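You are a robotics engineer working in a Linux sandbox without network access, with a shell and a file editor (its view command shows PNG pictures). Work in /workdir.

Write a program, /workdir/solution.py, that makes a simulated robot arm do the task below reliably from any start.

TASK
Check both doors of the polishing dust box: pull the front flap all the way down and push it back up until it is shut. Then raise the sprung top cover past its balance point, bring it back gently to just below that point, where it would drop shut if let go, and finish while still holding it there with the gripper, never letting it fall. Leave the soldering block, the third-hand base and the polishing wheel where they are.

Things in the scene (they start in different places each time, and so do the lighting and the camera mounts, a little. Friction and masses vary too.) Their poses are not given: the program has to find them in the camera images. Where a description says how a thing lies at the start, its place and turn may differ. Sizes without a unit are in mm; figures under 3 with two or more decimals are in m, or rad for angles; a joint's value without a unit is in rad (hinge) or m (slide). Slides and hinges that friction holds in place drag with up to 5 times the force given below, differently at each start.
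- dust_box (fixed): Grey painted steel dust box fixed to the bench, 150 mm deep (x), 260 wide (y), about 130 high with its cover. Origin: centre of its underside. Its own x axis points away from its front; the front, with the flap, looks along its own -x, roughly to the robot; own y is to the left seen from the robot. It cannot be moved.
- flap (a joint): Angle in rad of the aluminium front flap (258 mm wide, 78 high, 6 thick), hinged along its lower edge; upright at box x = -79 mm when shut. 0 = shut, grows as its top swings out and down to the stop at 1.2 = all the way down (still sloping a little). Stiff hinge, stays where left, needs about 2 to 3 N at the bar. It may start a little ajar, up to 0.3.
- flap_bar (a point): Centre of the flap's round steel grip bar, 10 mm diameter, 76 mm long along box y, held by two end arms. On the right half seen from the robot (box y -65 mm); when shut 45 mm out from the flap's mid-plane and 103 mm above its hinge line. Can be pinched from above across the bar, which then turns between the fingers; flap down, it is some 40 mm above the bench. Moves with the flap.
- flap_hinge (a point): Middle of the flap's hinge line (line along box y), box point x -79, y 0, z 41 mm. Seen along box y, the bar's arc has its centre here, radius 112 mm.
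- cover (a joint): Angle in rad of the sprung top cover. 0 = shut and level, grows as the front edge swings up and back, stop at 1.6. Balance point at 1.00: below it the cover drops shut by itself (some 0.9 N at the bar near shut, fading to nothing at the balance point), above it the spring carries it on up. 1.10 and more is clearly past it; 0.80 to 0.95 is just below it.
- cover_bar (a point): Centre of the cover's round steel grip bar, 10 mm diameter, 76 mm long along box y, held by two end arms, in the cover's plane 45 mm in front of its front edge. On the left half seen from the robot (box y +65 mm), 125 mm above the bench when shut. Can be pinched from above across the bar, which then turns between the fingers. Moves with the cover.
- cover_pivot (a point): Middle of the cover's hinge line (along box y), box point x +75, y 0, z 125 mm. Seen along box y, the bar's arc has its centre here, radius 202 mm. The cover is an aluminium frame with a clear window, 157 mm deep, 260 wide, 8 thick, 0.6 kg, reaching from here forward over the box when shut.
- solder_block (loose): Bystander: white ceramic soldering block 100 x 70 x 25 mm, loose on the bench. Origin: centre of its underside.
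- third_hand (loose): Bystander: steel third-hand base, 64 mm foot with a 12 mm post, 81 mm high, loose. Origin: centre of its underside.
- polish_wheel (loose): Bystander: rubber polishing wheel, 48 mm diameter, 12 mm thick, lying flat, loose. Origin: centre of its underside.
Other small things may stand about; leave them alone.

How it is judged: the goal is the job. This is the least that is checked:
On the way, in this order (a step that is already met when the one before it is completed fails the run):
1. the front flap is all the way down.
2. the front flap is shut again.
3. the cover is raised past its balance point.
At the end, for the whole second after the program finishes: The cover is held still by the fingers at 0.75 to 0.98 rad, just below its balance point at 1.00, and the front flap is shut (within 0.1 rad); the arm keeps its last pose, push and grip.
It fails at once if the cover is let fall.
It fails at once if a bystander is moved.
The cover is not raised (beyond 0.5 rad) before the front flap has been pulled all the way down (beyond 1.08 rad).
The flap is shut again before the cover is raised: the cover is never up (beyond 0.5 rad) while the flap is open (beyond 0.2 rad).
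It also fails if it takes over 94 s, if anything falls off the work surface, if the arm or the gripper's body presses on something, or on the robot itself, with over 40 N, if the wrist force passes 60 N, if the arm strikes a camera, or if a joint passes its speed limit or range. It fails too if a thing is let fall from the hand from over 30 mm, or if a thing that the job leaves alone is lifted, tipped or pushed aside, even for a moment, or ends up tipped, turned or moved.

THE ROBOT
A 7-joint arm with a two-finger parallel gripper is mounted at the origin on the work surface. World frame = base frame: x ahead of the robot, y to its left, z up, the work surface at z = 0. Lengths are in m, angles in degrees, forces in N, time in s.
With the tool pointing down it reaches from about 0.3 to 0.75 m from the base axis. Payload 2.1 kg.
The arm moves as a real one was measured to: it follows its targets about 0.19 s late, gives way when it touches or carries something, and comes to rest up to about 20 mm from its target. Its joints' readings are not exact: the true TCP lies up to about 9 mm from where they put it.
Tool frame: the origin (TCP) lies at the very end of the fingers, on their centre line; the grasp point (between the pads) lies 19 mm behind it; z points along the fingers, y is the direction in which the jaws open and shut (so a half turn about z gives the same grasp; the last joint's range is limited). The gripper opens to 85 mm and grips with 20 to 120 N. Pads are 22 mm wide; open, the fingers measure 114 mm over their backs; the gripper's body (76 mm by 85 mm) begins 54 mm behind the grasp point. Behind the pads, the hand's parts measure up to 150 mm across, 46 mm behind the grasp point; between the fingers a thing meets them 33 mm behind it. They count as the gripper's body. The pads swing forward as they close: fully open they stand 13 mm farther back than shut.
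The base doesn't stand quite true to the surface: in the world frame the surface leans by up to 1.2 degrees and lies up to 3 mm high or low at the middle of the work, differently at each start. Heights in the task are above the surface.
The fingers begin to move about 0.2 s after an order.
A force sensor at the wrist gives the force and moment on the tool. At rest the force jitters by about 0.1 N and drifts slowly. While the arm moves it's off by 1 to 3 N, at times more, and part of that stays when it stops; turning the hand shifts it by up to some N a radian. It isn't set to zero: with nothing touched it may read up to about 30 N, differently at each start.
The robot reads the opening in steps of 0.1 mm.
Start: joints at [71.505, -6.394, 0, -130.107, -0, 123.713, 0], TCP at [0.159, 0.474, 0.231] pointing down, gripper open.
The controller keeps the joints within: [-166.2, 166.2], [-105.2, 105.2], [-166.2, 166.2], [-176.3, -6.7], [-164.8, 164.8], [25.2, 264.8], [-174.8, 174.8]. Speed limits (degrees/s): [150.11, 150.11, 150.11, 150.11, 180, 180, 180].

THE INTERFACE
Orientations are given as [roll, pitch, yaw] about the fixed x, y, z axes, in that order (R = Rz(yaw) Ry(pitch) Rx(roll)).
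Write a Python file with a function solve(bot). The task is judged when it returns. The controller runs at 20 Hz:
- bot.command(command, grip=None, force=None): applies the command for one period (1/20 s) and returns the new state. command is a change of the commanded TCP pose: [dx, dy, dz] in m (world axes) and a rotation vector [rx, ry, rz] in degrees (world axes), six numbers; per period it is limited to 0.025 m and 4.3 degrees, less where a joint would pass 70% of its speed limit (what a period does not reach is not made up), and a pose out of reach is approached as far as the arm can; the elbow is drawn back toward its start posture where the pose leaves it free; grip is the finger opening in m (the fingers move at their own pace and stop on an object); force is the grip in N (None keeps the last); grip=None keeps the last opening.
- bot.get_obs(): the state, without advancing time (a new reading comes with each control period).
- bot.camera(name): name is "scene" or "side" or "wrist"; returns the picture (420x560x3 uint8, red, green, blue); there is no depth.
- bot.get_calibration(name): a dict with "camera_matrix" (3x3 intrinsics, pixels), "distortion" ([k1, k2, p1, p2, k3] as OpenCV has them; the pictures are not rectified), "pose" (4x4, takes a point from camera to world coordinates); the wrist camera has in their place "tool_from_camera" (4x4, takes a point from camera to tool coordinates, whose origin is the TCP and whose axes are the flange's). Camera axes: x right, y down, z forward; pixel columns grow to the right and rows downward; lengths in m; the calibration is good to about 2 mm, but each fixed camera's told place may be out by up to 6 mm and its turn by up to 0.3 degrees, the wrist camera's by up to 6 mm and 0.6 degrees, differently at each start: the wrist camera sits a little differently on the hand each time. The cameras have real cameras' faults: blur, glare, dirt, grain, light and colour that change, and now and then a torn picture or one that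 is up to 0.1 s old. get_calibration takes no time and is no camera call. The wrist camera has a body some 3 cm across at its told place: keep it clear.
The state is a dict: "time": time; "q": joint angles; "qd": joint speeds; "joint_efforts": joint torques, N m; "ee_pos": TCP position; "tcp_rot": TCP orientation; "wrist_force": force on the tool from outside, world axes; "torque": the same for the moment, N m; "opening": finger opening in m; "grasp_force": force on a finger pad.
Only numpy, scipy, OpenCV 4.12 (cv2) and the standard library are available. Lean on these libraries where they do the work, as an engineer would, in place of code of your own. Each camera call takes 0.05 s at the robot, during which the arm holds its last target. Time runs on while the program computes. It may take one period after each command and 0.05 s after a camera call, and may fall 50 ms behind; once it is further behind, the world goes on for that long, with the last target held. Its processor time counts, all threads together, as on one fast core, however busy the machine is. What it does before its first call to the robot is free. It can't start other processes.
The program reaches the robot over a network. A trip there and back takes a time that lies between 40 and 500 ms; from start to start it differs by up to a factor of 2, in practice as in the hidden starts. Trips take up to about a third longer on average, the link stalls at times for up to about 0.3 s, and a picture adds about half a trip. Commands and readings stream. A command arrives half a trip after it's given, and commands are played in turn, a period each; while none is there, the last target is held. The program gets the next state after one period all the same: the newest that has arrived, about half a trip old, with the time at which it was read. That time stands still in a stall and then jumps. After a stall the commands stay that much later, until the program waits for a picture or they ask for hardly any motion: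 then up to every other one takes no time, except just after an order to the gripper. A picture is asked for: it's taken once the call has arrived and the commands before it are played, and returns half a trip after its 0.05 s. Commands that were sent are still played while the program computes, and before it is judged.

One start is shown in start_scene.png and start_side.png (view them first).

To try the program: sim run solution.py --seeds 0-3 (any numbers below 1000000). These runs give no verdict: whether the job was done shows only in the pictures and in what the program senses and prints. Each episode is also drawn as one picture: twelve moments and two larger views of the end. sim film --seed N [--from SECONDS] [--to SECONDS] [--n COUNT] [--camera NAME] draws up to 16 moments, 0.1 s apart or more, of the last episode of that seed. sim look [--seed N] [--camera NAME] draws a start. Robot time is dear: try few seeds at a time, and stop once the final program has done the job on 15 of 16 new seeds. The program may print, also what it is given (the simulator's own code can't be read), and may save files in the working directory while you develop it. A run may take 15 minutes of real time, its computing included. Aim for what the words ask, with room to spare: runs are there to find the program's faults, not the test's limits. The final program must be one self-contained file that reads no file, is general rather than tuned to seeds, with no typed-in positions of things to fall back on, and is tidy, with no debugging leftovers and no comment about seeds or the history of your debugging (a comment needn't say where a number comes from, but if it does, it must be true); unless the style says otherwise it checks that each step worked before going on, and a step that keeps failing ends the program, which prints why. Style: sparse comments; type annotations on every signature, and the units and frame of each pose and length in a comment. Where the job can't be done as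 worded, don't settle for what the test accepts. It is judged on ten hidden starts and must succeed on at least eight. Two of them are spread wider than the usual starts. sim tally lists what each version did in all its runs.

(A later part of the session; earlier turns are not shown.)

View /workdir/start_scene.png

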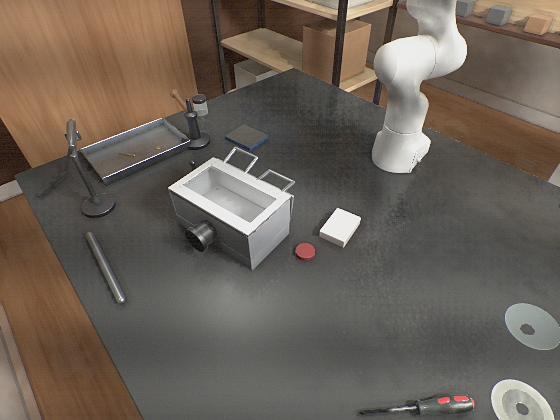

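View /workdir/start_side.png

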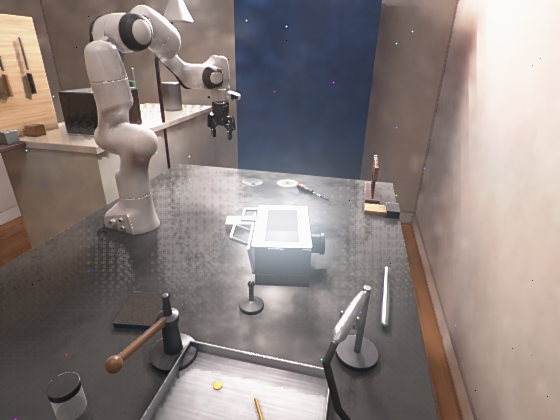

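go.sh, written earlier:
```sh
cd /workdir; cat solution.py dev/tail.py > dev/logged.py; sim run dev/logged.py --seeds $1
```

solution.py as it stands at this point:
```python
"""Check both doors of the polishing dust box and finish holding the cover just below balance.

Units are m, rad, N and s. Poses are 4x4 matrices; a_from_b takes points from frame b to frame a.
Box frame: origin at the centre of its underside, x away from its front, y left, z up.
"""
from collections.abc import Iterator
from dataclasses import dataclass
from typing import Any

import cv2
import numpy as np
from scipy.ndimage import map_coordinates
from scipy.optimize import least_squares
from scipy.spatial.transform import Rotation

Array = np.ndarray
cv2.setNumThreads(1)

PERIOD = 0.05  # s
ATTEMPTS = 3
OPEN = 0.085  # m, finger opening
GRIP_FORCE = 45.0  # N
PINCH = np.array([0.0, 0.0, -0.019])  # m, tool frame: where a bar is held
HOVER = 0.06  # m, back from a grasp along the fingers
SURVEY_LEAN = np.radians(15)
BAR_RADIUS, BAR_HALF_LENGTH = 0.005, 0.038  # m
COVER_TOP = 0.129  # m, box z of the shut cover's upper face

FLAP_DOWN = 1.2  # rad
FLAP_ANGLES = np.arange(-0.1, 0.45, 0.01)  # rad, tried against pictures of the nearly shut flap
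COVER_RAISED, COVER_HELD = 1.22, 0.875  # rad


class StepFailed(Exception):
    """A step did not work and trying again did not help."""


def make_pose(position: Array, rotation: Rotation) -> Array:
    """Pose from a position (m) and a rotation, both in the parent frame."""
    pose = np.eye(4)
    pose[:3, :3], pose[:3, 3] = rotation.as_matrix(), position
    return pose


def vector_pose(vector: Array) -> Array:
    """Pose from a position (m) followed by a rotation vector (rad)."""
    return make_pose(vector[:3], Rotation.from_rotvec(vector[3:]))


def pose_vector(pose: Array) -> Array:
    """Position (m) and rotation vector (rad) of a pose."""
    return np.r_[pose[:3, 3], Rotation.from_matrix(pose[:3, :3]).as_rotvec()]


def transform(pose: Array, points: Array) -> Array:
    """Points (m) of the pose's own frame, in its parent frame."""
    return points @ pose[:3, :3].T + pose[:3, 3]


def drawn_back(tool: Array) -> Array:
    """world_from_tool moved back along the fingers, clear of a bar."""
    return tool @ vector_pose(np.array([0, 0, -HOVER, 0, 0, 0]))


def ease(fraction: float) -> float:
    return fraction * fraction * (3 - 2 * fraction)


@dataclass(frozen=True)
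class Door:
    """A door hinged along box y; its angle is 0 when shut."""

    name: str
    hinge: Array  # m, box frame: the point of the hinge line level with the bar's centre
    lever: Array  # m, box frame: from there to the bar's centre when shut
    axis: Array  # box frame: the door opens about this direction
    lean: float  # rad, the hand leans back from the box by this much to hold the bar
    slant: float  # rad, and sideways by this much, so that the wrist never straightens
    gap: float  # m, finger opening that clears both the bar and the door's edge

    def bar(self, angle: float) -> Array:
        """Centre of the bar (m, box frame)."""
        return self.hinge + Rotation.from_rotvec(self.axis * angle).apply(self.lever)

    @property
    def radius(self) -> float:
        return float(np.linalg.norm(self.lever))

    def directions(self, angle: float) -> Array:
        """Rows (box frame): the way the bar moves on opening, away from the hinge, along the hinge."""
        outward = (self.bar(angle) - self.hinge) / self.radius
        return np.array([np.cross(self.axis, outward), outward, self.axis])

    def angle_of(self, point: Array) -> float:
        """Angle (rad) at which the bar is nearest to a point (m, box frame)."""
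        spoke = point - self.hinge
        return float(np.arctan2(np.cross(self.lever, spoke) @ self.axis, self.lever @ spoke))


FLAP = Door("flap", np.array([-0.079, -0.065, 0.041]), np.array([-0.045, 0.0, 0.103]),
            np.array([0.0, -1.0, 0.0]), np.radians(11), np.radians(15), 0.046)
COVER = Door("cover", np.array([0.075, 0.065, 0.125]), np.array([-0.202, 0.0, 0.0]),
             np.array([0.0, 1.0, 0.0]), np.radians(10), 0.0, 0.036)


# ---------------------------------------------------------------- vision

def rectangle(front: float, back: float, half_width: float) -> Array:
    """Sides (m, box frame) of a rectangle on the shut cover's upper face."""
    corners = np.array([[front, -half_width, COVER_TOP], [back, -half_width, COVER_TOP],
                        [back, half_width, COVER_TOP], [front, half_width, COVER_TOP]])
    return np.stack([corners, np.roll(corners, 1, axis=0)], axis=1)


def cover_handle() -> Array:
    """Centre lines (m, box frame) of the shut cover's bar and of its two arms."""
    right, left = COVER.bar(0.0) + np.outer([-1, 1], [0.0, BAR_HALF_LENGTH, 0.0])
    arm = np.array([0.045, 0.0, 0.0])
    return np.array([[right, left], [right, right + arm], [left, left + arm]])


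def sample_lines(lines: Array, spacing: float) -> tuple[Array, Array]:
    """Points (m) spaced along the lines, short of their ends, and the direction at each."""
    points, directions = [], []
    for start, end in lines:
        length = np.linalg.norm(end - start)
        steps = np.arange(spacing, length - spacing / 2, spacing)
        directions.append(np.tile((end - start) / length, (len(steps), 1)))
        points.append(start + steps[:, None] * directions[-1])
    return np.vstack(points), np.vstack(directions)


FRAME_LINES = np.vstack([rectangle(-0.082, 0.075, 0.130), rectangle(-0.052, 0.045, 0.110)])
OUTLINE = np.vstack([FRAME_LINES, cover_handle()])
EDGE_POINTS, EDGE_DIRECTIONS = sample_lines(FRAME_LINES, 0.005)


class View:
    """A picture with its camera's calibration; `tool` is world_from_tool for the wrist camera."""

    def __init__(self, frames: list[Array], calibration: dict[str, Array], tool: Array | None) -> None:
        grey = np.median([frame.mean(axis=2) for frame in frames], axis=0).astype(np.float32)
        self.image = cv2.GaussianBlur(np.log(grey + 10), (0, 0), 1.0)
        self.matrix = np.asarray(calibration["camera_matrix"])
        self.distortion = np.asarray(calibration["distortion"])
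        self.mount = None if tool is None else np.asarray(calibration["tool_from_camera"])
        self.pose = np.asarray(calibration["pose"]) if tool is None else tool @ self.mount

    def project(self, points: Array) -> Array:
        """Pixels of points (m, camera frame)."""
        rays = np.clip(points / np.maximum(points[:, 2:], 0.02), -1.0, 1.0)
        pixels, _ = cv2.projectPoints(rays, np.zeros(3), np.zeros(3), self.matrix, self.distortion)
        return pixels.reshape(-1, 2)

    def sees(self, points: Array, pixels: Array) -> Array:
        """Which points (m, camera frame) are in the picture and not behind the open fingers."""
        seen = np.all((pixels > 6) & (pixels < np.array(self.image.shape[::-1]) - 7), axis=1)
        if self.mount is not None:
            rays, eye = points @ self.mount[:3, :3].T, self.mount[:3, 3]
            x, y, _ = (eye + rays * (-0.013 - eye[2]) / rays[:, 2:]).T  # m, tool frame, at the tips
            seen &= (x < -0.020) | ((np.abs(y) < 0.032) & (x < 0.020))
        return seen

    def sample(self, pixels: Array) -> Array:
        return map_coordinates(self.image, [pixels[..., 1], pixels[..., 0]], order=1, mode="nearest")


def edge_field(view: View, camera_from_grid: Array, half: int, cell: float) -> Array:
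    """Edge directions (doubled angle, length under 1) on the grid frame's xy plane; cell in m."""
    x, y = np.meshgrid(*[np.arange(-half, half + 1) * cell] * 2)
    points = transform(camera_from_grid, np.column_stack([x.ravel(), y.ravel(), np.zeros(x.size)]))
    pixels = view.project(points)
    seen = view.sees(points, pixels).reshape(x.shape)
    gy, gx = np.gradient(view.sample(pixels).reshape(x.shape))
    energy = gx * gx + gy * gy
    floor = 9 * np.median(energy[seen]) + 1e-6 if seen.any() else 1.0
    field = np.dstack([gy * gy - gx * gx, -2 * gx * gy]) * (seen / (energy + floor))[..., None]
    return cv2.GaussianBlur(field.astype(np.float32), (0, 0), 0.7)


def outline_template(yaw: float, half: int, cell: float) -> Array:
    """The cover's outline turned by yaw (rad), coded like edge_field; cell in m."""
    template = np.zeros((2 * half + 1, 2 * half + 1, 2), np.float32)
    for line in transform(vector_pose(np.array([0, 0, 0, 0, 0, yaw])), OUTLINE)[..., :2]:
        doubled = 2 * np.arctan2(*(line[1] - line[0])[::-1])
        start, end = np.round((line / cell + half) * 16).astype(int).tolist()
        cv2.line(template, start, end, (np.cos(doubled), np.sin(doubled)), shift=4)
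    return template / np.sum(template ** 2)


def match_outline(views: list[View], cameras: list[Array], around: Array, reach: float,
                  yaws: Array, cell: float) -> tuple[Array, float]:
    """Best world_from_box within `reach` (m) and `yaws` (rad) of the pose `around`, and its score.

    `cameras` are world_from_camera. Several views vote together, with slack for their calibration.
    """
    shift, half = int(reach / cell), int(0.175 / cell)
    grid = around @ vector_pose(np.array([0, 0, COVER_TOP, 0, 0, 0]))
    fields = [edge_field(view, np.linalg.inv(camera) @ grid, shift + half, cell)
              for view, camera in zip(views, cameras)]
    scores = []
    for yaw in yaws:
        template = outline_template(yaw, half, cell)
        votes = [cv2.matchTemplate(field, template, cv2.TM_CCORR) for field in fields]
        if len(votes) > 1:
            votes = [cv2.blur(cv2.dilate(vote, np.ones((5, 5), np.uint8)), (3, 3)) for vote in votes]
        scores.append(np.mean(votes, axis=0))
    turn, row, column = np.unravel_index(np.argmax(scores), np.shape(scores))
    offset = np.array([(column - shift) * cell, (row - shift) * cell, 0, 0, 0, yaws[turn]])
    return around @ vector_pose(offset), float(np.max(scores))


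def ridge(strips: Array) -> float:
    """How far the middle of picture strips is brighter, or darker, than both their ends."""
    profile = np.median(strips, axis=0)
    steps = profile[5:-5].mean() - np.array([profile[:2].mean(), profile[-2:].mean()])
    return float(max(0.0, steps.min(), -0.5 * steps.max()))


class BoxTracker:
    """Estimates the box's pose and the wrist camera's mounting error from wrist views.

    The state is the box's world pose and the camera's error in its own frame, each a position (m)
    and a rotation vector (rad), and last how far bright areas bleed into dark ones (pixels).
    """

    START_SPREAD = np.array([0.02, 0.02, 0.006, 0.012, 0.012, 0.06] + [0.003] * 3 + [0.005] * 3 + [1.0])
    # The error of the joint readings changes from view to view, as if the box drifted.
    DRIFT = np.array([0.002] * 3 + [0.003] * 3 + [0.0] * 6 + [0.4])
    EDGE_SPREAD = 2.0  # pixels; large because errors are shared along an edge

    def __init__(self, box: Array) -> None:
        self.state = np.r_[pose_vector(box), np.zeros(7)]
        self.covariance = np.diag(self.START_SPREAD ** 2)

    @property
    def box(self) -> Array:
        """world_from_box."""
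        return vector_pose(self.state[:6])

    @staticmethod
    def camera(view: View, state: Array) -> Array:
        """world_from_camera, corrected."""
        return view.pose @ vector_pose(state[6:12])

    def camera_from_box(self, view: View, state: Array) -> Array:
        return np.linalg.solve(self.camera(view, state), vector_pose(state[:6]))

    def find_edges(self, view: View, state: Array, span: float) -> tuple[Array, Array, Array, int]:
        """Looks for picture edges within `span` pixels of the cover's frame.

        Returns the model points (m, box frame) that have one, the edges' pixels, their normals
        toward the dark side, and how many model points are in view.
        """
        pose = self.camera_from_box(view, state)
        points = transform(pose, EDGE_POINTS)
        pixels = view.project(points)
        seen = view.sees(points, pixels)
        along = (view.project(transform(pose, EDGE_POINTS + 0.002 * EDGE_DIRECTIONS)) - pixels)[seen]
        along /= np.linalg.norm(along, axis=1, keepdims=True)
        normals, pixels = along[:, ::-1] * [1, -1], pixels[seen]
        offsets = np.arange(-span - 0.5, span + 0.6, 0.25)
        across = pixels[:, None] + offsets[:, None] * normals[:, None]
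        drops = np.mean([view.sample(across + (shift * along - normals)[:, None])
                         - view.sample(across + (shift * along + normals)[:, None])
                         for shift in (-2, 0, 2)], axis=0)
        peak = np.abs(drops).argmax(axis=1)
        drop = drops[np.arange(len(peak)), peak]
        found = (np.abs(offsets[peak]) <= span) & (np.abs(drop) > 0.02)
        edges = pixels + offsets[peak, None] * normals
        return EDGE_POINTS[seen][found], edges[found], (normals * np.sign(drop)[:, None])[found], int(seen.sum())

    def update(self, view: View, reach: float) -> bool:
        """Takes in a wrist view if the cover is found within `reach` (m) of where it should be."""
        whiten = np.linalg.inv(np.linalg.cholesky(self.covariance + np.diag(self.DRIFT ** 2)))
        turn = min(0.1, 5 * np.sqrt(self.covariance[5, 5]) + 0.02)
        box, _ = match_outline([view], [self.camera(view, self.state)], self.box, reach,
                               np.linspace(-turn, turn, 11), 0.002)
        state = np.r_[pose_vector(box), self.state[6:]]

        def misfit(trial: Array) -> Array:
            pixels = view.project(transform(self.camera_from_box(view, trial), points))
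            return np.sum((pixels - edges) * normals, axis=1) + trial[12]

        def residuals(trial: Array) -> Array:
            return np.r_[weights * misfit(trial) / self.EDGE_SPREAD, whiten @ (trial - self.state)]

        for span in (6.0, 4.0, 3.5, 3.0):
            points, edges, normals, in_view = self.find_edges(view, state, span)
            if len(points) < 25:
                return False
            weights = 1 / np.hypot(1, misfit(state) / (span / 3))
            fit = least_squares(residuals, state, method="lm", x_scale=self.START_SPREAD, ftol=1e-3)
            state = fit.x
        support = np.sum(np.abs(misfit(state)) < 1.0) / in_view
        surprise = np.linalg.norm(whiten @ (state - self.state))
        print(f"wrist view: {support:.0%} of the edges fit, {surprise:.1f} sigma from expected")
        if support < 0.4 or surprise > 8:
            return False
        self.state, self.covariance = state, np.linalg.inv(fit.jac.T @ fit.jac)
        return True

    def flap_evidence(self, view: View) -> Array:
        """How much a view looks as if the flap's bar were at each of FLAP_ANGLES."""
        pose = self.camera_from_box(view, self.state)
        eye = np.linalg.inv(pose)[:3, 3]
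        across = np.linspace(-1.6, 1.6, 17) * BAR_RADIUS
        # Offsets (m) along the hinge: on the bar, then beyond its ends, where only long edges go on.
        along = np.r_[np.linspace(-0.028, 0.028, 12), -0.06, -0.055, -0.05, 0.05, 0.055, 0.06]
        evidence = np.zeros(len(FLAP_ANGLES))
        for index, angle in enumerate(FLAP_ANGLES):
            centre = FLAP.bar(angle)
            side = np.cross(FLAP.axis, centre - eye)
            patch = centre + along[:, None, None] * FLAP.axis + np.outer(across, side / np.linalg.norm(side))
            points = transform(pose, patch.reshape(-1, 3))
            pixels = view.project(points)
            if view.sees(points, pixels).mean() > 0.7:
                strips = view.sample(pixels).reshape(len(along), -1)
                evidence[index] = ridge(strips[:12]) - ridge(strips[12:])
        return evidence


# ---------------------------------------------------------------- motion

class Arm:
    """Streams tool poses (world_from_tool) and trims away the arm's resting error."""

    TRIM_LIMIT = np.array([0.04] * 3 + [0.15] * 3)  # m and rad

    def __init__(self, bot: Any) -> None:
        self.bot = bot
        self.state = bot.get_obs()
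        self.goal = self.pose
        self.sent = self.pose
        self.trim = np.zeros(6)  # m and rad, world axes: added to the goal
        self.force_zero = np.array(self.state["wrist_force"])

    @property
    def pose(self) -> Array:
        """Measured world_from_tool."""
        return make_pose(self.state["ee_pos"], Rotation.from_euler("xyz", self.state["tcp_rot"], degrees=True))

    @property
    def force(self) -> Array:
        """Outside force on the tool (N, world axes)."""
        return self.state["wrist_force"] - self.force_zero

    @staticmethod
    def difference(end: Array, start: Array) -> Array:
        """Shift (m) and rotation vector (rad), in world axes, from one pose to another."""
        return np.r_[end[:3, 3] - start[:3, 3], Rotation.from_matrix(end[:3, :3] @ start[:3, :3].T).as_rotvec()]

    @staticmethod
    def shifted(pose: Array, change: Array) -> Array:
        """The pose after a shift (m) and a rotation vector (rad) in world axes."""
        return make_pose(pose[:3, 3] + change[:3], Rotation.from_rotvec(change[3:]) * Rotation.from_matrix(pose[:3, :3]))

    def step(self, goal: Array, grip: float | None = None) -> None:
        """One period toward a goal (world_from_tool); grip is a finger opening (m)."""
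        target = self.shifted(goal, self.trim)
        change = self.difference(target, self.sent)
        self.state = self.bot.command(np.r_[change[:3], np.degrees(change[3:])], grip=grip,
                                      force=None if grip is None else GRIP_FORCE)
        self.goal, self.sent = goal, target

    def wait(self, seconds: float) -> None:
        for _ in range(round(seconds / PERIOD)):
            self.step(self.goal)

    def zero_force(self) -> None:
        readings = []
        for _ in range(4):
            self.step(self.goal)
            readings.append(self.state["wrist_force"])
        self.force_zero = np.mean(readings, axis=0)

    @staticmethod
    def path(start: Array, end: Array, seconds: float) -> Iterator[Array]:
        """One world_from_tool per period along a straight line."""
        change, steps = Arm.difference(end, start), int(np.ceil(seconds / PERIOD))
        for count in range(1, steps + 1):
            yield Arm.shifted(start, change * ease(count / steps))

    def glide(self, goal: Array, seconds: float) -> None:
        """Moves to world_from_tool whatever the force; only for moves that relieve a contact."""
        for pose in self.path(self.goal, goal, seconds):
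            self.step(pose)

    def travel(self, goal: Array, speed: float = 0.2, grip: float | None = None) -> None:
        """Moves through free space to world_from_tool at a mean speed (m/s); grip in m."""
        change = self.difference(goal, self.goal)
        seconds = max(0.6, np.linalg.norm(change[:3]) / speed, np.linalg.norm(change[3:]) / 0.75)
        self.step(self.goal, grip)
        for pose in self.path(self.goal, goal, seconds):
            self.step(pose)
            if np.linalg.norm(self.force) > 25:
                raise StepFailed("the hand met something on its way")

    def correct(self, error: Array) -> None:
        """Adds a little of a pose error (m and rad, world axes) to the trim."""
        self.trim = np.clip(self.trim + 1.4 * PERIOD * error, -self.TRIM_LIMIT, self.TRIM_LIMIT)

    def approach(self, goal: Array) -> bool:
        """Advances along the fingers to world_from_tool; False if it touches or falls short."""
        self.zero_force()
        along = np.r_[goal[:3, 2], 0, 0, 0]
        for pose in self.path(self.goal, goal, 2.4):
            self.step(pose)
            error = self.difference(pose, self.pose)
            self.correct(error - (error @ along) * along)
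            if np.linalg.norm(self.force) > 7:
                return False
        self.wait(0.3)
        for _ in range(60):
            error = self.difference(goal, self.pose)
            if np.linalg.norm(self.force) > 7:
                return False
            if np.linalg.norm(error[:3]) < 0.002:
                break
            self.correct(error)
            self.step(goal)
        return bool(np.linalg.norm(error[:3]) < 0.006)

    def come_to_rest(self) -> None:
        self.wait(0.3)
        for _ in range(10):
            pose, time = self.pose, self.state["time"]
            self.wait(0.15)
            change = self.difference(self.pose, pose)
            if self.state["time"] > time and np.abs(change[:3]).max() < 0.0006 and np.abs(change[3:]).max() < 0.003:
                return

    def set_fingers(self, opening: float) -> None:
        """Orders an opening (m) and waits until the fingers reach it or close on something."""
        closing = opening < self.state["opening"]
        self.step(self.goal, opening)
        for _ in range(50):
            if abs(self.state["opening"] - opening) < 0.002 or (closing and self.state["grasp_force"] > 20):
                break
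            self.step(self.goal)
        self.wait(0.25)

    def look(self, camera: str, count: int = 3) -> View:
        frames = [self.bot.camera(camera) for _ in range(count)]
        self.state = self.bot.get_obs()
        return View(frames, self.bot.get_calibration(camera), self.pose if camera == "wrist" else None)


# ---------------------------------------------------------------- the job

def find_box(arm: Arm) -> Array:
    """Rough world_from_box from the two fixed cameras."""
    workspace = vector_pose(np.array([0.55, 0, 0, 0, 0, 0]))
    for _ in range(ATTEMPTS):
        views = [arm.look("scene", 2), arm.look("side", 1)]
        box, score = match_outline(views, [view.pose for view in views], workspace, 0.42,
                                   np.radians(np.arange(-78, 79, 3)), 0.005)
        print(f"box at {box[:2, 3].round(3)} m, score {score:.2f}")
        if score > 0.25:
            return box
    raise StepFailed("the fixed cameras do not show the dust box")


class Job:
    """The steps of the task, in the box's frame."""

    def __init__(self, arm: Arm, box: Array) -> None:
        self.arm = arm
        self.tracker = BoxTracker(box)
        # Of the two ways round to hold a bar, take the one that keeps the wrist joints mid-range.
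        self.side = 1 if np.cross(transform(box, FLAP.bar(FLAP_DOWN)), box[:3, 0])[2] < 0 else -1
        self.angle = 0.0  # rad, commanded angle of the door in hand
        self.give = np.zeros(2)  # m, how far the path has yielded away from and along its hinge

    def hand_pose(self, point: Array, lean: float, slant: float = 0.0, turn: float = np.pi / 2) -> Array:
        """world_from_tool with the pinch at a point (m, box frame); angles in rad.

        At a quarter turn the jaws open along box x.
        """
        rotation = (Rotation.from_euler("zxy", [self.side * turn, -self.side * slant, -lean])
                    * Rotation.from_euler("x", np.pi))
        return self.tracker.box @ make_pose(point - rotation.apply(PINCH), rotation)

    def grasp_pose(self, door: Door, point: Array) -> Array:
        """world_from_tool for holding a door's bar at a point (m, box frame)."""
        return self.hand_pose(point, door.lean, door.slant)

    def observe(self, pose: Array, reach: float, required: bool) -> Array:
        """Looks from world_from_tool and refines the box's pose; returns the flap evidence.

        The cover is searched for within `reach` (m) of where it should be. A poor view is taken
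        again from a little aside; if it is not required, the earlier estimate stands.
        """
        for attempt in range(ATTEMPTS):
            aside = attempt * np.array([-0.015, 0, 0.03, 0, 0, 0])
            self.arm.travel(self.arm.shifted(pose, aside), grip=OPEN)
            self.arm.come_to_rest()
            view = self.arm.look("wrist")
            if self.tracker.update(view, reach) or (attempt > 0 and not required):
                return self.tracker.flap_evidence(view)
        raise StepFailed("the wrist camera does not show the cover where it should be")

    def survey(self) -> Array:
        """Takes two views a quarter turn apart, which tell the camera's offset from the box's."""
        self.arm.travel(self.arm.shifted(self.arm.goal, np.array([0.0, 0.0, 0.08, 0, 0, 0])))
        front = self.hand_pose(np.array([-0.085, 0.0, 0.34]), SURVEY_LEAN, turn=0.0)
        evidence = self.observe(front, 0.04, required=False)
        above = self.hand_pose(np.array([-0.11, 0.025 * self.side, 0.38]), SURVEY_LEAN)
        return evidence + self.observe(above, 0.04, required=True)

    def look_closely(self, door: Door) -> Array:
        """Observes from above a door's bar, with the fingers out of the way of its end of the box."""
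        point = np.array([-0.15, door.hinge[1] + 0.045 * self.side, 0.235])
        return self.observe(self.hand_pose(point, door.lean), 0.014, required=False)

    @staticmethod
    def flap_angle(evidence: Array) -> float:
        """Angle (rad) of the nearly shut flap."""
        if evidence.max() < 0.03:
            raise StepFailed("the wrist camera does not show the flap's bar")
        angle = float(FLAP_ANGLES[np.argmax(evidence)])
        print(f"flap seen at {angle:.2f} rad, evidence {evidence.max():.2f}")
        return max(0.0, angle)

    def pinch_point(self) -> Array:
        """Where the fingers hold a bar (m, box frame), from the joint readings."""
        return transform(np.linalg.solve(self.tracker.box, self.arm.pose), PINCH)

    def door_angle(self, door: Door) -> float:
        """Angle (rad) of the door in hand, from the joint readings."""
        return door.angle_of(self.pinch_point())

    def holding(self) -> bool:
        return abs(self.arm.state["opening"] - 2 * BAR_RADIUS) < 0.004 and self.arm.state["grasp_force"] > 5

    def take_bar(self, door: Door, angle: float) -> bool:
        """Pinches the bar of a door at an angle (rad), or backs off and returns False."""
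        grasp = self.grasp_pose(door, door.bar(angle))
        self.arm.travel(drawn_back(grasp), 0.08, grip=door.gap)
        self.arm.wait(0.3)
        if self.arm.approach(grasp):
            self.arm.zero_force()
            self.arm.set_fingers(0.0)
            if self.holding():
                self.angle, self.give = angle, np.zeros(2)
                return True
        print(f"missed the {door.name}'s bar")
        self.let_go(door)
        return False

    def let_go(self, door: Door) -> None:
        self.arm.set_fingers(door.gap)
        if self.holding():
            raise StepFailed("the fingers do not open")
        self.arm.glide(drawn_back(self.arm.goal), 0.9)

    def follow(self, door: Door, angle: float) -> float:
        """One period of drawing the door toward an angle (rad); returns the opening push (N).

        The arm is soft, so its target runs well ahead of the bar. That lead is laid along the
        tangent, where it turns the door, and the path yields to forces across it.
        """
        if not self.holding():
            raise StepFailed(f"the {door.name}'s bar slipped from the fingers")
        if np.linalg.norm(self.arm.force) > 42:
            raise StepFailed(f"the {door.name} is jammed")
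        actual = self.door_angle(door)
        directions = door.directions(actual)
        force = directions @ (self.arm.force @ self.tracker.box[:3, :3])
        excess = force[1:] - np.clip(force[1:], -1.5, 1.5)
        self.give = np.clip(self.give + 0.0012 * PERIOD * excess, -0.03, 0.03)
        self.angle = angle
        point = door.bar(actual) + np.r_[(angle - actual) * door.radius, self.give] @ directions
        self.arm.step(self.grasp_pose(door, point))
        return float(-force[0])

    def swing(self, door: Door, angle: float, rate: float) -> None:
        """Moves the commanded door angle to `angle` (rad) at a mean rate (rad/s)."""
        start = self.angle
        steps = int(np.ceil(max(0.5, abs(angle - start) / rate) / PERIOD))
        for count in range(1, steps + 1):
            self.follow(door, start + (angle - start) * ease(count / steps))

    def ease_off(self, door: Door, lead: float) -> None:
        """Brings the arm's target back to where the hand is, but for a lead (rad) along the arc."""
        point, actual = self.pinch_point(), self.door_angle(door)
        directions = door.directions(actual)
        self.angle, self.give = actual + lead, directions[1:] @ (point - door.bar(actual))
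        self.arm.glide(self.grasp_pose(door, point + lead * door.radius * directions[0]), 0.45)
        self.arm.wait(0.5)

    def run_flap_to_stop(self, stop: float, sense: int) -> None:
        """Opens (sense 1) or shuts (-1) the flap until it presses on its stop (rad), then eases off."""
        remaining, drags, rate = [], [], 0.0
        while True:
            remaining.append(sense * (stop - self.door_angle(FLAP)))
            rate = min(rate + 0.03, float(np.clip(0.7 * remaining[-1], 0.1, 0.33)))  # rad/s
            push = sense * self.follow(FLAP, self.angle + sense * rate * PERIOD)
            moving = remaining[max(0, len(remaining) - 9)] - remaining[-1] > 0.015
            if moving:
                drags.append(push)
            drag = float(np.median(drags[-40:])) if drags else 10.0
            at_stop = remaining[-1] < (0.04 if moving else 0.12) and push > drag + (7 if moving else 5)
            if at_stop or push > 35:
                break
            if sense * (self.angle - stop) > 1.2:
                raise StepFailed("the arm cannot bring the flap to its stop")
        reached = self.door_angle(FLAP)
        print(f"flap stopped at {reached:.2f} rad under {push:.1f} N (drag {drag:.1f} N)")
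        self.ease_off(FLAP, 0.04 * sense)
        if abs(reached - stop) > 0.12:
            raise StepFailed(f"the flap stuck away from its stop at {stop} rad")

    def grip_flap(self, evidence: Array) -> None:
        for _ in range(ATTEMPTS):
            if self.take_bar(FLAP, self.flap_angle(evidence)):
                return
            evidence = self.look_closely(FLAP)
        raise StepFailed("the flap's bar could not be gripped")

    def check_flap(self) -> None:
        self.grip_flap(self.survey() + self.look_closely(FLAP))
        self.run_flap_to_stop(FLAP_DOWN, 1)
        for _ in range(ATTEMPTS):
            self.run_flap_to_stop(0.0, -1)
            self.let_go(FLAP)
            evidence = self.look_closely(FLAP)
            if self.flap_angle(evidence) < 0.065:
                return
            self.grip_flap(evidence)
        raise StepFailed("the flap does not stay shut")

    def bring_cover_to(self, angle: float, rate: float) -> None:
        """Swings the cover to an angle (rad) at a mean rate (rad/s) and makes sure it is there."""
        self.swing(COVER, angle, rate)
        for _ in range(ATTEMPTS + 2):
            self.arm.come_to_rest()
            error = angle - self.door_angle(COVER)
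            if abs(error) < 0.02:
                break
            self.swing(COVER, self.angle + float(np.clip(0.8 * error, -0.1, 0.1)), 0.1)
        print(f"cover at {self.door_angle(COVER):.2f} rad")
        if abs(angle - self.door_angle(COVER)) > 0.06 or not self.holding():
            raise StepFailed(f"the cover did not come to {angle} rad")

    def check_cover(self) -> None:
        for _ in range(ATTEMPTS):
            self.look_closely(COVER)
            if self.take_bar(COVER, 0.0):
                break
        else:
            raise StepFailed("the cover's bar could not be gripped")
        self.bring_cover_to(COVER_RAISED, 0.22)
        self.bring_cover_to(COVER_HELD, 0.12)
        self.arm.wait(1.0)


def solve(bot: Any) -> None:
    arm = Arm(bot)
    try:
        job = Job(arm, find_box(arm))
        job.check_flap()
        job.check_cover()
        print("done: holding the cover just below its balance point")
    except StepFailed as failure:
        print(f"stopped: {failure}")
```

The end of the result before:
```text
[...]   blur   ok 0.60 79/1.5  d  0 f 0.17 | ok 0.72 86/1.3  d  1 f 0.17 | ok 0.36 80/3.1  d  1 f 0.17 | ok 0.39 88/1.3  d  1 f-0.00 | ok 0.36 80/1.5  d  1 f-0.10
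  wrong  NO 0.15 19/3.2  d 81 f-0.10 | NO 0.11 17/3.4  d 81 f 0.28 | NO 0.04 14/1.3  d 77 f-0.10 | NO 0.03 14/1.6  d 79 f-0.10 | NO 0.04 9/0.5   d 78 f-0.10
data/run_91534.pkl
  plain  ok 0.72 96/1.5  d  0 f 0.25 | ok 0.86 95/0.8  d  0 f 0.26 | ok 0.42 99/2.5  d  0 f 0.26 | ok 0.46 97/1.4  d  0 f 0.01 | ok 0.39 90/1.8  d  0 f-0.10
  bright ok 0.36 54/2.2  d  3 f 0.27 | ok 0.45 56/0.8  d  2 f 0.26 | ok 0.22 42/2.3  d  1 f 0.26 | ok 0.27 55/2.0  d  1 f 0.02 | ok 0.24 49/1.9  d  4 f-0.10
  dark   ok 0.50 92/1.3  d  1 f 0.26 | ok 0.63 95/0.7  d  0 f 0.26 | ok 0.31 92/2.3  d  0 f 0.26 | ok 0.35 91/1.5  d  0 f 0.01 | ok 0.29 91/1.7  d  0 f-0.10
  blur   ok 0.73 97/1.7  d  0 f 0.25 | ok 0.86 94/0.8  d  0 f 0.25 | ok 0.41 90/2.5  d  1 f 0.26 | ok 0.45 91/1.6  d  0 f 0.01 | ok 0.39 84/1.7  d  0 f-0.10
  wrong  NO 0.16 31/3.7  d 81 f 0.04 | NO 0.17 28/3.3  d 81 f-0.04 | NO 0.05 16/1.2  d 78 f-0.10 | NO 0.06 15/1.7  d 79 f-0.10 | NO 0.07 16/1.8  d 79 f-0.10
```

```bash
cd /workdir; sed -i 's/surprise > 8/surprise > 5.5/' solution.py; sed -n '1,100p;285,700p' solution.py; awk 'length>110{print FILENAME": "FNR": "length}' solution.py
```

```bash
cd /workdir; sh dev/go.sh 20-23 | grep -v -e printed -e 'box at'
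```

```text
"""Check both doors of the polishing dust box and finish holding the cover just below balance.

Units are m, rad, N and s. Poses are 4x4 matrices; a_from_b takes points from frame b to frame a.
Box frame: origin at the centre of its underside, x away from its front, y left, z up.
"""
from collections.abc import Iterator
from dataclasses import dataclass
from typing import Any

import cv2
import numpy as np
from scipy.ndimage import map_coordinates
from scipy.optimize import least_squares
from scipy.spatial.transform import Rotation

Array = np.ndarray
cv2.setNumThreads(1)

PERIOD = 0.05  # s
ATTEMPTS = 3
OPEN = 0.085  # m, finger opening
GRIP_FORCE = 45.0  # N
PINCH = np.array([0.0, 0.0, -0.019])  # m, tool frame: where a bar is held
HOVER = 0.06  # m, back from a grasp along the fingers
SURVEY_LEAN = np.radians(15)
BAR_RADIUS, BAR_HALF_LENGTH = 0.005, 0.038  # m
COVER_TOP = 0.129  # m, box z of the shut cover's upper face

FLAP_DOWN = 1.2  # rad
FLAP_ANGLES = np.arange(-0.1, 0.45, 0.01)  # rad, tried against pictures of the nearly shut flap
COVER_RAISED, COVER_HELD = 1.22, 0.875  # rad


class StepFailed(Exception):
    """A step did not work and trying again did not help."""


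def make_pose(position: Array, rotation: Rotation) -> Array:
    """Pose from a position (m) and a rotation, both in the parent frame."""
    pose = np.eye(4)
    pose[:3, :3], pose[:3, 3] = rotation.as_matrix(), position
    return pose


def vector_pose(vector: Array) -> Array:
    """Pose from a position (m) followed by a rotation vector (rad)."""
    return make_pose(vector[:3], Rotation.from_rotvec(vector[3:]))


def pose_vector(pose: Array) -> Array:
    """Position (m) and rotation vector (rad) of a pose."""
    return np.r_[pose[:3, 3], Rotation.from_matrix(pose[:3, :3]).as_rotvec()]


def transform(pose: Array, points: Array) -> Array:
    """Points (m) of the pose's own frame, in its parent frame."""
    return points @ pose[:3, :3].T + pose[:3, 3]


def drawn_back(tool: Array) -> Array:
    """world_from_tool moved back along the fingers, clear of a bar."""
    return tool @ vector_pose(np.array([0, 0, -HOVER, 0, 0, 0]))


def ease(fraction: float) -> float:
    return fraction * fraction * (3 - 2 * fraction)


@dataclass(frozen=True)
class Door:
    """A door hinged along box y; its angle is 0 when shut."""

    name: str
    hinge: Array  # m, box frame: the point of the hinge line level with the bar's centre
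    lever: Array  # m, box frame: from there to the bar's centre when shut
    axis: Array  # box frame: the door opens about this direction
    lean: float  # rad, the hand leans back from the box by this much to hold the bar
    slant: float  # rad, and sideways by this much, so that the wrist never straightens
    gap: float  # m, finger opening that clears both the bar and the door's edge

    def bar(self, angle: float) -> Array:
        """Centre of the bar (m, box frame)."""
        return self.hinge + Rotation.from_rotvec(self.axis * angle).apply(self.lever)

    @property
    def radius(self) -> float:
        return float(np.linalg.norm(self.lever))

    def directions(self, angle: float) -> Array:
        """Rows (box frame): the way the bar moves on opening, away from the hinge, along the hinge."""
        outward = (self.bar(angle) - self.hinge) / self.radius
        return np.array([np.cross(self.axis, outward), outward, self.axis])

    def angle_of(self, point: Array) -> float:
        """Angle (rad) at which the bar is nearest to a point (m, box frame)."""
        spoke = point - self.hinge
        return float(np.arctan2(np.cross(self.lever, spoke) @ self.axis, self.lever @ spoke))


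FLAP = Door("flap", np.array([-0.079, -0.065, 0.041]), np.array([-0.045, 0.0, 0.103]),
        def residuals(trial: Array) -> Array:
            return np.r_[weights * misfit(trial) / self.EDGE_SPREAD, whiten @ (trial - self.state)]

        for span in (6.0, 4.0, 3.5, 3.0):
            points, edges, normals, in_view = self.find_edges(view, state, span)
            if len(points) < 25:
                return False
            weights = 1 / np.hypot(1, misfit(state) / (span / 3))
            fit = least_squares(residuals, state, method="lm", x_scale=self.START_SPREAD, ftol=1e-3)
            state = fit.x
        support = np.sum(np.abs(misfit(state)) < 1.0) / in_view
        surprise = np.linalg.norm(whiten @ (state - self.state))
        print(f"wrist view: {support:.0%} of the edges fit, {surprise:.1f} sigma from expected")
        if support < 0.4 or surprise > 5.5:
            return False
        self.state, self.covariance = state, np.linalg.inv(fit.jac.T @ fit.jac)
        return True

    def flap_evidence(self, view: View) -> Array:
        """How much a view looks as if the flap's bar were at each of FLAP_ANGLES."""
        pose = self.camera_from_box(view, self.state)
        eye = np.linalg.inv(pose)[:3, 3]
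        across = np.linspace(-1.6, 1.6, 17) * BAR_RADIUS
        # Offsets (m) along the hinge: on the bar, then beyond its ends, where only long edges go on.
        along = np.r_[np.linspace(-0.028, 0.028, 12), -0.06, -0.055, -0.05, 0.05, 0.055, 0.06]
        evidence = np.zeros(len(FLAP_ANGLES))
        for index, angle in enumerate(FLAP_ANGLES):
            centre = FLAP.bar(angle)
            side = np.cross(FLAP.axis, centre - eye)
            patch = centre + along[:, None, None] * FLAP.axis + np.outer(across, side / np.linalg.norm(side))
            points = transform(pose, patch.reshape(-1, 3))
            pixels = view.project(points)
            if view.sees(points, pixels).mean() > 0.7:
                strips = view.sample(pixels).reshape(len(along), -1)
                evidence[index] = ridge(strips[:12]) - ridge(strips[12:])
        return evidence


# ---------------------------------------------------------------- motion

class Arm:
    """Streams tool poses (world_from_tool) and trims away the arm's resting error."""

    TRIM_LIMIT = np.array([0.04] * 3 + [0.15] * 3)  # m and rad

    def __init__(self, bot: Any) -> None:
        self.bot = bot
        self.state = bot.get_obs()
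        self.goal = self.pose
        self.sent = self.pose
        self.trim = np.zeros(6)  # m and rad, world axes: added to the goal
        self.force_zero = np.array(self.state["wrist_force"])

    @property
    def pose(self) -> Array:
        """Measured world_from_tool."""
        return make_pose(self.state["ee_pos"], Rotation.from_euler("xyz", self.state["tcp_rot"], degrees=True))

    @property
    def force(self) -> Array:
        """Outside force on the tool (N, world axes)."""
        return self.state["wrist_force"] - self.force_zero

    @staticmethod
    def difference(end: Array, start: Array) -> Array:
        """Shift (m) and rotation vector (rad), in world axes, from one pose to another."""
        return np.r_[end[:3, 3] - start[:3, 3], Rotation.from_matrix(end[:3, :3] @ start[:3, :3].T).as_rotvec()]

    @staticmethod
    def shifted(pose: Array, change: Array) -> Array:
        """The pose after a shift (m) and a rotation vector (rad) in world axes."""
        return make_pose(pose[:3, 3] + change[:3], Rotation.from_rotvec(change[3:]) * Rotation.from_matrix(pose[:3, :3]))

    def step(self, goal: Array, grip: float | None = None) -> None:
        """One period toward a goal (world_from_tool); grip is a finger opening (m)."""
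        target = self.shifted(goal, self.trim)
        change = self.difference(target, self.sent)
        self.state = self.bot.command(np.r_[change[:3], np.degrees(change[3:])], grip=grip,
                                      force=None if grip is None else GRIP_FORCE)
        self.goal, self.sent = goal, target

    def wait(self, seconds: float) -> None:
        for _ in range(round(seconds / PERIOD)):
            self.step(self.goal)

    def zero_force(self) -> None:
        readings = []
        for _ in range(4):
            self.step(self.goal)
            readings.append(self.state["wrist_force"])
        self.force_zero = np.mean(readings, axis=0)

    @staticmethod
    def path(start: Array, end: Array, seconds: float) -> Iterator[Array]:
        """One world_from_tool per period along a straight line."""
        change, steps = Arm.difference(end, start), int(np.ceil(seconds / PERIOD))
        for count in range(1, steps + 1):
            yield Arm.shifted(start, change * ease(count / steps))

    def glide(self, goal: Array, seconds: float) -> None:
        """Moves to world_from_tool whatever the force; only for moves that relieve a contact."""
        for pose in self.path(self.goal, goal, seconds):
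            self.step(pose)

    def travel(self, goal: Array, speed: float = 0.2, grip: float | None = None) -> None:
        """Moves through free space to world_from_tool at a mean speed (m/s); grip in m."""
        change = self.difference(goal, self.goal)
        seconds = max(0.6, np.linalg.norm(change[:3]) / speed, np.linalg.norm(change[3:]) / 0.75)
        self.step(self.goal, grip)
        for pose in self.path(self.goal, goal, seconds):
            self.step(pose)
            if np.linalg.norm(self.force) > 25:
                raise StepFailed("the hand met something on its way")

    def correct(self, error: Array) -> None:
        """Adds a little of a pose error (m and rad, world axes) to the trim."""
        self.trim = np.clip(self.trim + 1.4 * PERIOD * error, -self.TRIM_LIMIT, self.TRIM_LIMIT)

    def approach(self, goal: Array) -> bool:
        """Advances along the fingers to world_from_tool; False if it touches or falls short."""
        self.zero_force()
        along = np.r_[goal[:3, 2], 0, 0, 0]
        for pose in self.path(self.goal, goal, 2.4):
            self.step(pose)
            error = self.difference(pose, self.pose)
            self.correct(error - (error @ along) * along)
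            if np.linalg.norm(self.force) > 7:
                return False
        self.wait(0.3)
        for _ in range(60):
            error = self.difference(goal, self.pose)
            if np.linalg.norm(self.force) > 7:
                return False
            if np.linalg.norm(error[:3]) < 0.002:
                break
            self.correct(error)
            self.step(goal)
        return bool(np.linalg.norm(error[:3]) < 0.006)

    def come_to_rest(self) -> None:
        self.wait(0.3)
        for _ in range(10):
            pose, time = self.pose, self.state["time"]
            self.wait(0.15)
            change = self.difference(self.pose, pose)
            if self.state["time"] > time and np.abs(change[:3]).max() < 0.0006 and np.abs(change[3:]).max() < 0.003:
                return

    def set_fingers(self, opening: float) -> None:
        """Orders an opening (m) and waits until the fingers reach it or close on something."""
        closing = opening < self.state["opening"]
        self.step(self.goal, opening)
        for _ in range(50):
            if abs(self.state["opening"] - opening) < 0.002 or (closing and self.state["grasp_force"] > 20):
                break
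            self.step(self.goal)
        self.wait(0.25)

    def look(self, camera: str, count: int = 3) -> View:
        frames = [self.bot.camera(camera) for _ in range(count)]
        self.state = self.bot.get_obs()
        return View(frames, self.bot.get_calibration(camera), self.pose if camera == "wrist" else None)


# ---------------------------------------------------------------- the job

def find_box(arm: Arm) -> Array:
    """Rough world_from_box from the two fixed cameras."""
    workspace = vector_pose(np.array([0.55, 0, 0, 0, 0, 0]))
    for _ in range(ATTEMPTS):
        views = [arm.look("scene", 2), arm.look("side", 1)]
        box, score = match_outline(views, [view.pose for view in views], workspace, 0.42,
                                   np.radians(np.arange(-78, 79, 3)), 0.005)
        print(f"box at {box[:2, 3].round(3)} m, score {score:.2f}")
        if score > 0.25:
            return box
    raise StepFailed("the fixed cameras do not show the dust box")


class Job:
    """The steps of the task, in the box's frame."""

    def __init__(self, arm: Arm, box: Array) -> None:
        self.arm = arm
        self.tracker = BoxTracker(box)
        # Of the two ways round to hold a bar, take the one that keeps the wrist joints mid-range.
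        self.side = 1 if np.cross(transform(box, FLAP.bar(FLAP_DOWN)), box[:3, 0])[2] < 0 else -1
        self.angle = 0.0  # rad, commanded angle of the door in hand
        self.give = np.zeros(2)  # m, how far the path has yielded away from and along its hinge

    def hand_pose(self, point: Array, lean: float, slant: float = 0.0, turn: float = np.pi / 2) -> Array:
        """world_from_tool with the pinch at a point (m, box frame); angles in rad.

        At a quarter turn the jaws open along box x.
        """
        rotation = (Rotation.from_euler("zxy", [self.side * turn, -self.side * slant, -lean])
                    * Rotation.from_euler("x", np.pi))
        return self.tracker.box @ make_pose(point - rotation.apply(PINCH), rotation)

    def grasp_pose(self, door: Door, point: Array) -> Array:
        """world_from_tool for holding a door's bar at a point (m, box frame)."""
        return self.hand_pose(point, door.lean, door.slant)

    def observe(self, pose: Array, reach: float, required: bool) -> Array:
        """Looks from world_from_tool and refines the box's pose; returns the flap evidence.

        The cover is searched for within `reach` (m) of where it should be. A poor view is taken
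        again from a little aside; if it is not required, the earlier estimate stands.
        """
        for attempt in range(ATTEMPTS):
            aside = attempt * np.array([-0.015, 0, 0.03, 0, 0, 0])
            self.arm.travel(self.arm.shifted(pose, aside), grip=OPEN)
            self.arm.come_to_rest()
            view = self.arm.look("wrist")
            if self.tracker.update(view, reach) or (attempt > 0 and not required):
                return self.tracker.flap_evidence(view)
        raise StepFailed("the wrist camera does not show the cover where it should be")

    def survey(self) -> Array:
        """Takes two views a quarter turn apart, which tell the camera's offset from the box's."""
        self.arm.travel(self.arm.shifted(self.arm.goal, np.array([0.0, 0.0, 0.08, 0, 0, 0])))
        front = self.hand_pose(np.array([-0.085, 0.0, 0.34]), SURVEY_LEAN, turn=0.0)
        evidence = self.observe(front, 0.04, required=False)
        above = self.hand_pose(np.array([-0.11, 0.025 * self.side, 0.38]), SURVEY_LEAN)
        return evidence + self.observe(above, 0.04, required=True)

    def look_closely(self, door: Door) -> Array:
        """Observes from above a door's bar, with the fingers out of the way of its end of the box."""
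        point = np.array([-0.15, door.hinge[1] + 0.045 * self.side, 0.235])
        return self.observe(self.hand_pose(point, door.lean), 0.014, required=False)

    @staticmethod
    def flap_angle(evidence: Array) -> float:
        """Angle (rad) of the nearly shut flap."""
        if evidence.max() < 0.03:
            raise StepFailed("the wrist camera does not show the flap's bar")
        angle = float(FLAP_ANGLES[np.argmax(evidence)])
        print(f"flap seen at {angle:.2f} rad, evidence {evidence.max():.2f}")
        return max(0.0, angle)

    def pinch_point(self) -> Array:
        """Where the fingers hold a bar (m, box frame), from the joint readings."""
        return transform(np.linalg.solve(self.tracker.box, self.arm.pose), PINCH)

    def door_angle(self, door: Door) -> float:
        """Angle (rad) of the door in hand, from the joint readings."""
        return door.angle_of(self.pinch_point())

    def holding(self) -> bool:
        return abs(self.arm.state["opening"] - 2 * BAR_RADIUS) < 0.004 and self.arm.state["grasp_force"] > 5

    def take_bar(self, door: Door, angle: float) -> bool:
        """Pinches the bar of a door at an angle (rad), or backs off and returns False."""
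        grasp = self.grasp_pose(door, door.bar(angle))
        self.arm.travel(drawn_back(grasp), 0.08, grip=door.gap)
        self.arm.wait(0.3)
        if self.arm.approach(grasp):
            self.arm.zero_force()
            self.arm.set_fingers(0.0)
            if self.holding():
                self.angle, self.give = angle, np.zeros(2)
                return True
        print(f"missed the {door.name}'s bar")
        self.let_go(door)
        return False

    def let_go(self, door: Door) -> None:
        self.arm.set_fingers(door.gap)
        if self.holding():
            raise StepFailed("the fingers do not open")
        self.arm.glide(drawn_back(self.arm.goal), 0.9)

    def follow(self, door: Door, angle: float) -> float:
        """One period of drawing the door toward an angle (rad); returns the opening push (N).

        The arm is soft, so its target runs well ahead of the bar. That lead is laid along the
        tangent, where it turns the door, and the path yields to forces across it.
        """
        if not self.holding():
            raise StepFailed(f"the {door.name}'s bar slipped from the fingers")
        if np.linalg.norm(self.arm.force) > 42:
            raise StepFailed(f"the {door.name} is jammed")
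        actual = self.door_angle(door)
        directions = door.directions(actual)
        force = directions @ (self.arm.force @ self.tracker.box[:3, :3])
        excess = force[1:] - np.clip(force[1:], -1.5, 1.5)
        self.give = np.clip(self.give + 0.0012 * PERIOD * excess, -0.03, 0.03)
        self.angle = angle
        point = door.bar(actual) + np.r_[(angle - actual) * door.radius, self.give] @ directions
        self.arm.step(self.grasp_pose(door, point))
        return float(-force[0])

    def swing(self, door: Door, angle: float, rate: float) -> None:
        """Moves the commanded door angle to `angle` (rad) at a mean rate (rad/s)."""
        start = self.angle
        steps = int(np.ceil(max(0.5, abs(angle - start) / rate) / PERIOD))
        for count in range(1, steps + 1):
            self.follow(door, start + (angle - start) * ease(count / steps))

    def ease_off(self, door: Door, lead: float) -> None:
        """Brings the arm's target back to where the hand is, but for a lead (rad) along the arc."""
        point, actual = self.pinch_point(), self.door_angle(door)
        directions = door.directions(actual)
        self.angle, self.give = actual + lead, directions[1:] @ (point - door.bar(actual))
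        self.arm.glide(self.grasp_pose(door, point + lead * door.radius * directions[0]), 0.45)
        self.arm.wait(0.5)

    def run_flap_to_stop(self, stop: float, sense: int) -> None:
        """Opens (sense 1) or shuts (-1) the flap until it presses on its stop (rad), then eases off."""
        remaining, drags, rate = [], [], 0.0
        while True:
            remaining.append(sense * (stop - self.door_angle(FLAP)))
            rate = min(rate + 0.03, float(np.clip(0.7 * remaining[-1], 0.1, 0.33)))  # rad/s
            push = sense * self.follow(FLAP, self.angle + sense * rate * PERIOD)
            moving = remaining[max(0, len(remaining) - 9)] - remaining[-1] > 0.015
            if moving:
                drags.append(push)
            drag = float(np.median(drags[-40:])) if drags else 10.0
            at_stop = remaining[-1] < (0.04 if moving else 0.12) and push > drag + (7 if moving else 5)
            if at_stop or push > 35:
                break
            if sense * (self.angle - stop) > 1.2:
                raise StepFailed("the arm cannot bring the flap to its stop")
        reached = self.door_angle(FLAP)
        print(f"flap stopped at {reached:.2f} rad under {push:.1f} N (drag {drag:.1f} N)")
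        self.ease_off(FLAP, 0.04 * sense)
        if abs(reached - stop) > 0.12:
            raise StepFailed(f"the flap stuck away from its stop at {stop} rad")

    def grip_flap(self, evidence: Array) -> None:
        for _ in range(ATTEMPTS):
            if self.take_bar(FLAP, self.flap_angle(evidence)):
                return
            evidence = self.look_closely(FLAP)
        raise StepFailed("the flap's bar could not be gripped")

    def check_flap(self) -> None:
        self.grip_flap(self.survey() + self.look_closely(FLAP))
        self.run_flap_to_stop(FLAP_DOWN, 1)
        for _ in range(ATTEMPTS):
            self.run_flap_to_stop(0.0, -1)
            self.let_go(FLAP)
            evidence = self.look_closely(FLAP)
            if self.flap_angle(evidence) < 0.065:
                return
            self.grip_flap(evidence)
        raise StepFailed("the flap does not stay shut")

    def bring_cover_to(self, angle: float, rate: float) -> None:
        """Swings the cover to an angle (rad) at a mean rate (rad/s) and makes sure it is there."""
        self.swing(COVER, angle, rate)
        for _ in range(ATTEMPTS + 2):
            self.arm.come_to_rest()
            error = angle - self.door_angle(COVER)
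            if abs(error) < 0.02:
                break
            self.swing(COVER, self.angle + float(np.clip(0.8 * error, -0.1, 0.1)), 0.1)
        print(f"cover at {self.door_angle(COVER):.2f} rad")
        if abs(angle - self.door_angle(COVER)) > 0.06 or not self.holding():
            raise StepFailed(f"the cover did not come to {angle} rad")

    def check_cover(self) -> None:
        for _ in range(ATTEMPTS):
            self.look_closely(COVER)
            if self.take_bar(COVER, 0.0):
                break
        else:
            raise StepFailed("the cover's bar could not be gripped")
        self.bring_cover_to(COVER_RAISED, 0.22)
        self.bring_cover_to(COVER_HELD, 0.12)
        self.arm.wait(1.0)


def solve(bot: Any) -> None:
    arm = Arm(bot)
    try:
        job = Job(arm, find_box(arm))
        job.check_flap()
        job.check_cover()
        print("done: holding the cover just below its balance point")
    except StepFailed as failure:
        print(f"stopped: {failure}")
solution.py: 271: 113
solution.py: 341: 111
solution.py: 351: 112
solution.py: 356: 121
solution.py: 430: 116
```

```text
seed 20: ran (60.49 s, 0.88 s of it while the program computed)
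  peaks (forces smoothed over 0.04 s; joint_speed as a share of its limit): {'wrist_N': 22.76, 'joint_speed': 0.32}
      7.1 wrist view: 97% of the edges fit, 2.7 sigma from expected
     10.8 wrist view: 99% of the edges fit, 1.4 sigma from expected
     13.2 wrist view: 96% of the edges fit, 2.2 sigma from expected
     13.2 flap seen at 0.11 rad, evidence 2.30
     25.4 flap stopped at 1.22 rad under 18.1 N (drag 11.0 N)
     33.5 flap stopped at -0.01 rad under 17.3 N (drag 12.3 N)
     38.7 wrist view: 99% of the edges fit, 0.8 sigma from expected
     38.7 flap seen at -0.00 rad, evidence 0.79
     41.2 wrist view: 97% of the edges fit, 1.8 sigma from expected
     52.6 cover at 1.22 rad
     57.3 cover at 0.89 rad
     58.3 done: holding the cover just below its balance point
    key 88189
seed 21: ran (59.29 s, 0.82 s of it while the program computed)
  peaks (forces smoothed over 0.04 s; joint_speed as a share of its limit): {'wrist_N': 19.56, 'joint_speed': 0.33}
      6.5 wrist view: 95% of the edges fit, 0.9 sigma from expected
     10.4 wrist view: 93% of the edges fit, 1.5 sigma from expected
     12.8 wrist view: 92% of the edges fit, 2.3 sigma from expected
     12.8 flap seen at 0.18 rad, evidence 1.84
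     23.1 flap stopped at 1.20 rad under 18.1 N (drag 10.8 N)
     31.3 flap stopped at -0.01 rad under 16.7 N (drag 11.4 N)
     36.5 wrist view: 92% of the edges fit, 1.2 sigma from expected
     36.5 flap seen at 0.01 rad, evidence 0.80
     39.0 wrist view: 93% of the edges fit, 2.2 sigma from expected
     51.3 cover at 1.21 rad
     56.0 cover at 0.88 rad
     57.0 done: holding the cover just below its balance point
    key 89270
seed 22: ran (62.52 s, 0.78 s of it while the program computed)
  peaks (forces smoothed over 0.04 s; joint_speed as a share of its limit): {'wrist_N': 17.63, 'joint_speed': 0.32}
      6.8 wrist view: 98% of the edges fit, 1.1 sigma from expected
     10.5 wrist view: 99% of the edges fit, 1.2 sigma from expected
     12.9 wrist view: 98% of the edges fit, 2.0 sigma from expected
     12.9 flap seen at 0.13 rad, evidence 1.98
     25.9 flap stopped at 1.19 rad under 14.2 N (drag 9.0 N)
     34.2 flap stopped at -0.02 rad under 14.7 N (drag 9.5 N)
     39.4 wrist view: 99% of the edges fit, 1.3 sigma from expected
     39.4 flap seen at 0.01 rad, evidence 0.64
     42.0 wrist view: 99% of the edges fit, 2.0 sigma from expected
     54.8 cover at 1.21 rad
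     59.4 cover at 0.89 rad
     60.4 done: holding the cover just below its balance point
    key 89672
seed 23: ran (60.06 s, 0.9 s of it while the program computed)
  peaks (forces smoothed over 0.04 s; joint_speed as a share of its limit): {'wrist_N': 19.53, 'joint_speed': 0.35}
      6.4 wrist view: 63% of the edges fit, 2.1 sigma from expected
     10.4 wrist view: 93% of the edges fit, 2.0 sigma from expected
     13.2 wrist view: 85% of the edges fit, 1.7 sigma from expected
     13.2 flap seen at 0.19 rad, evidence 1.71
     24.3 flap stopped at 1.22 rad under 16.0 N (drag 9.9 N)
     32.5 flap stopped at -0.01 rad under 16.1 N (drag 10.9 N)
     37.6 wrist view: 94% of the edges fit, 1.3 sigma from expected
     37.6 flap seen at 0.01 rad, evidence 0.54
     40.1 wrist view: 95% of the edges fit, 1.3 sigma from expected
     52.4 cover at 1.22 rad
     57.0 cover at 0.88 rad
     58.0 done: holding the cover just below its balance point
    key 87889
seed 20 drawn, picture: /workdir/pics/film_29_20.png
seed 21 drawn, picture: /workdir/pics/film_29_21.png
seed 22 drawn, picture: /workdir/pics/film_29_22.png
seed 23 drawn, picture: /workdir/pics/film_29_23.png
4 run
```

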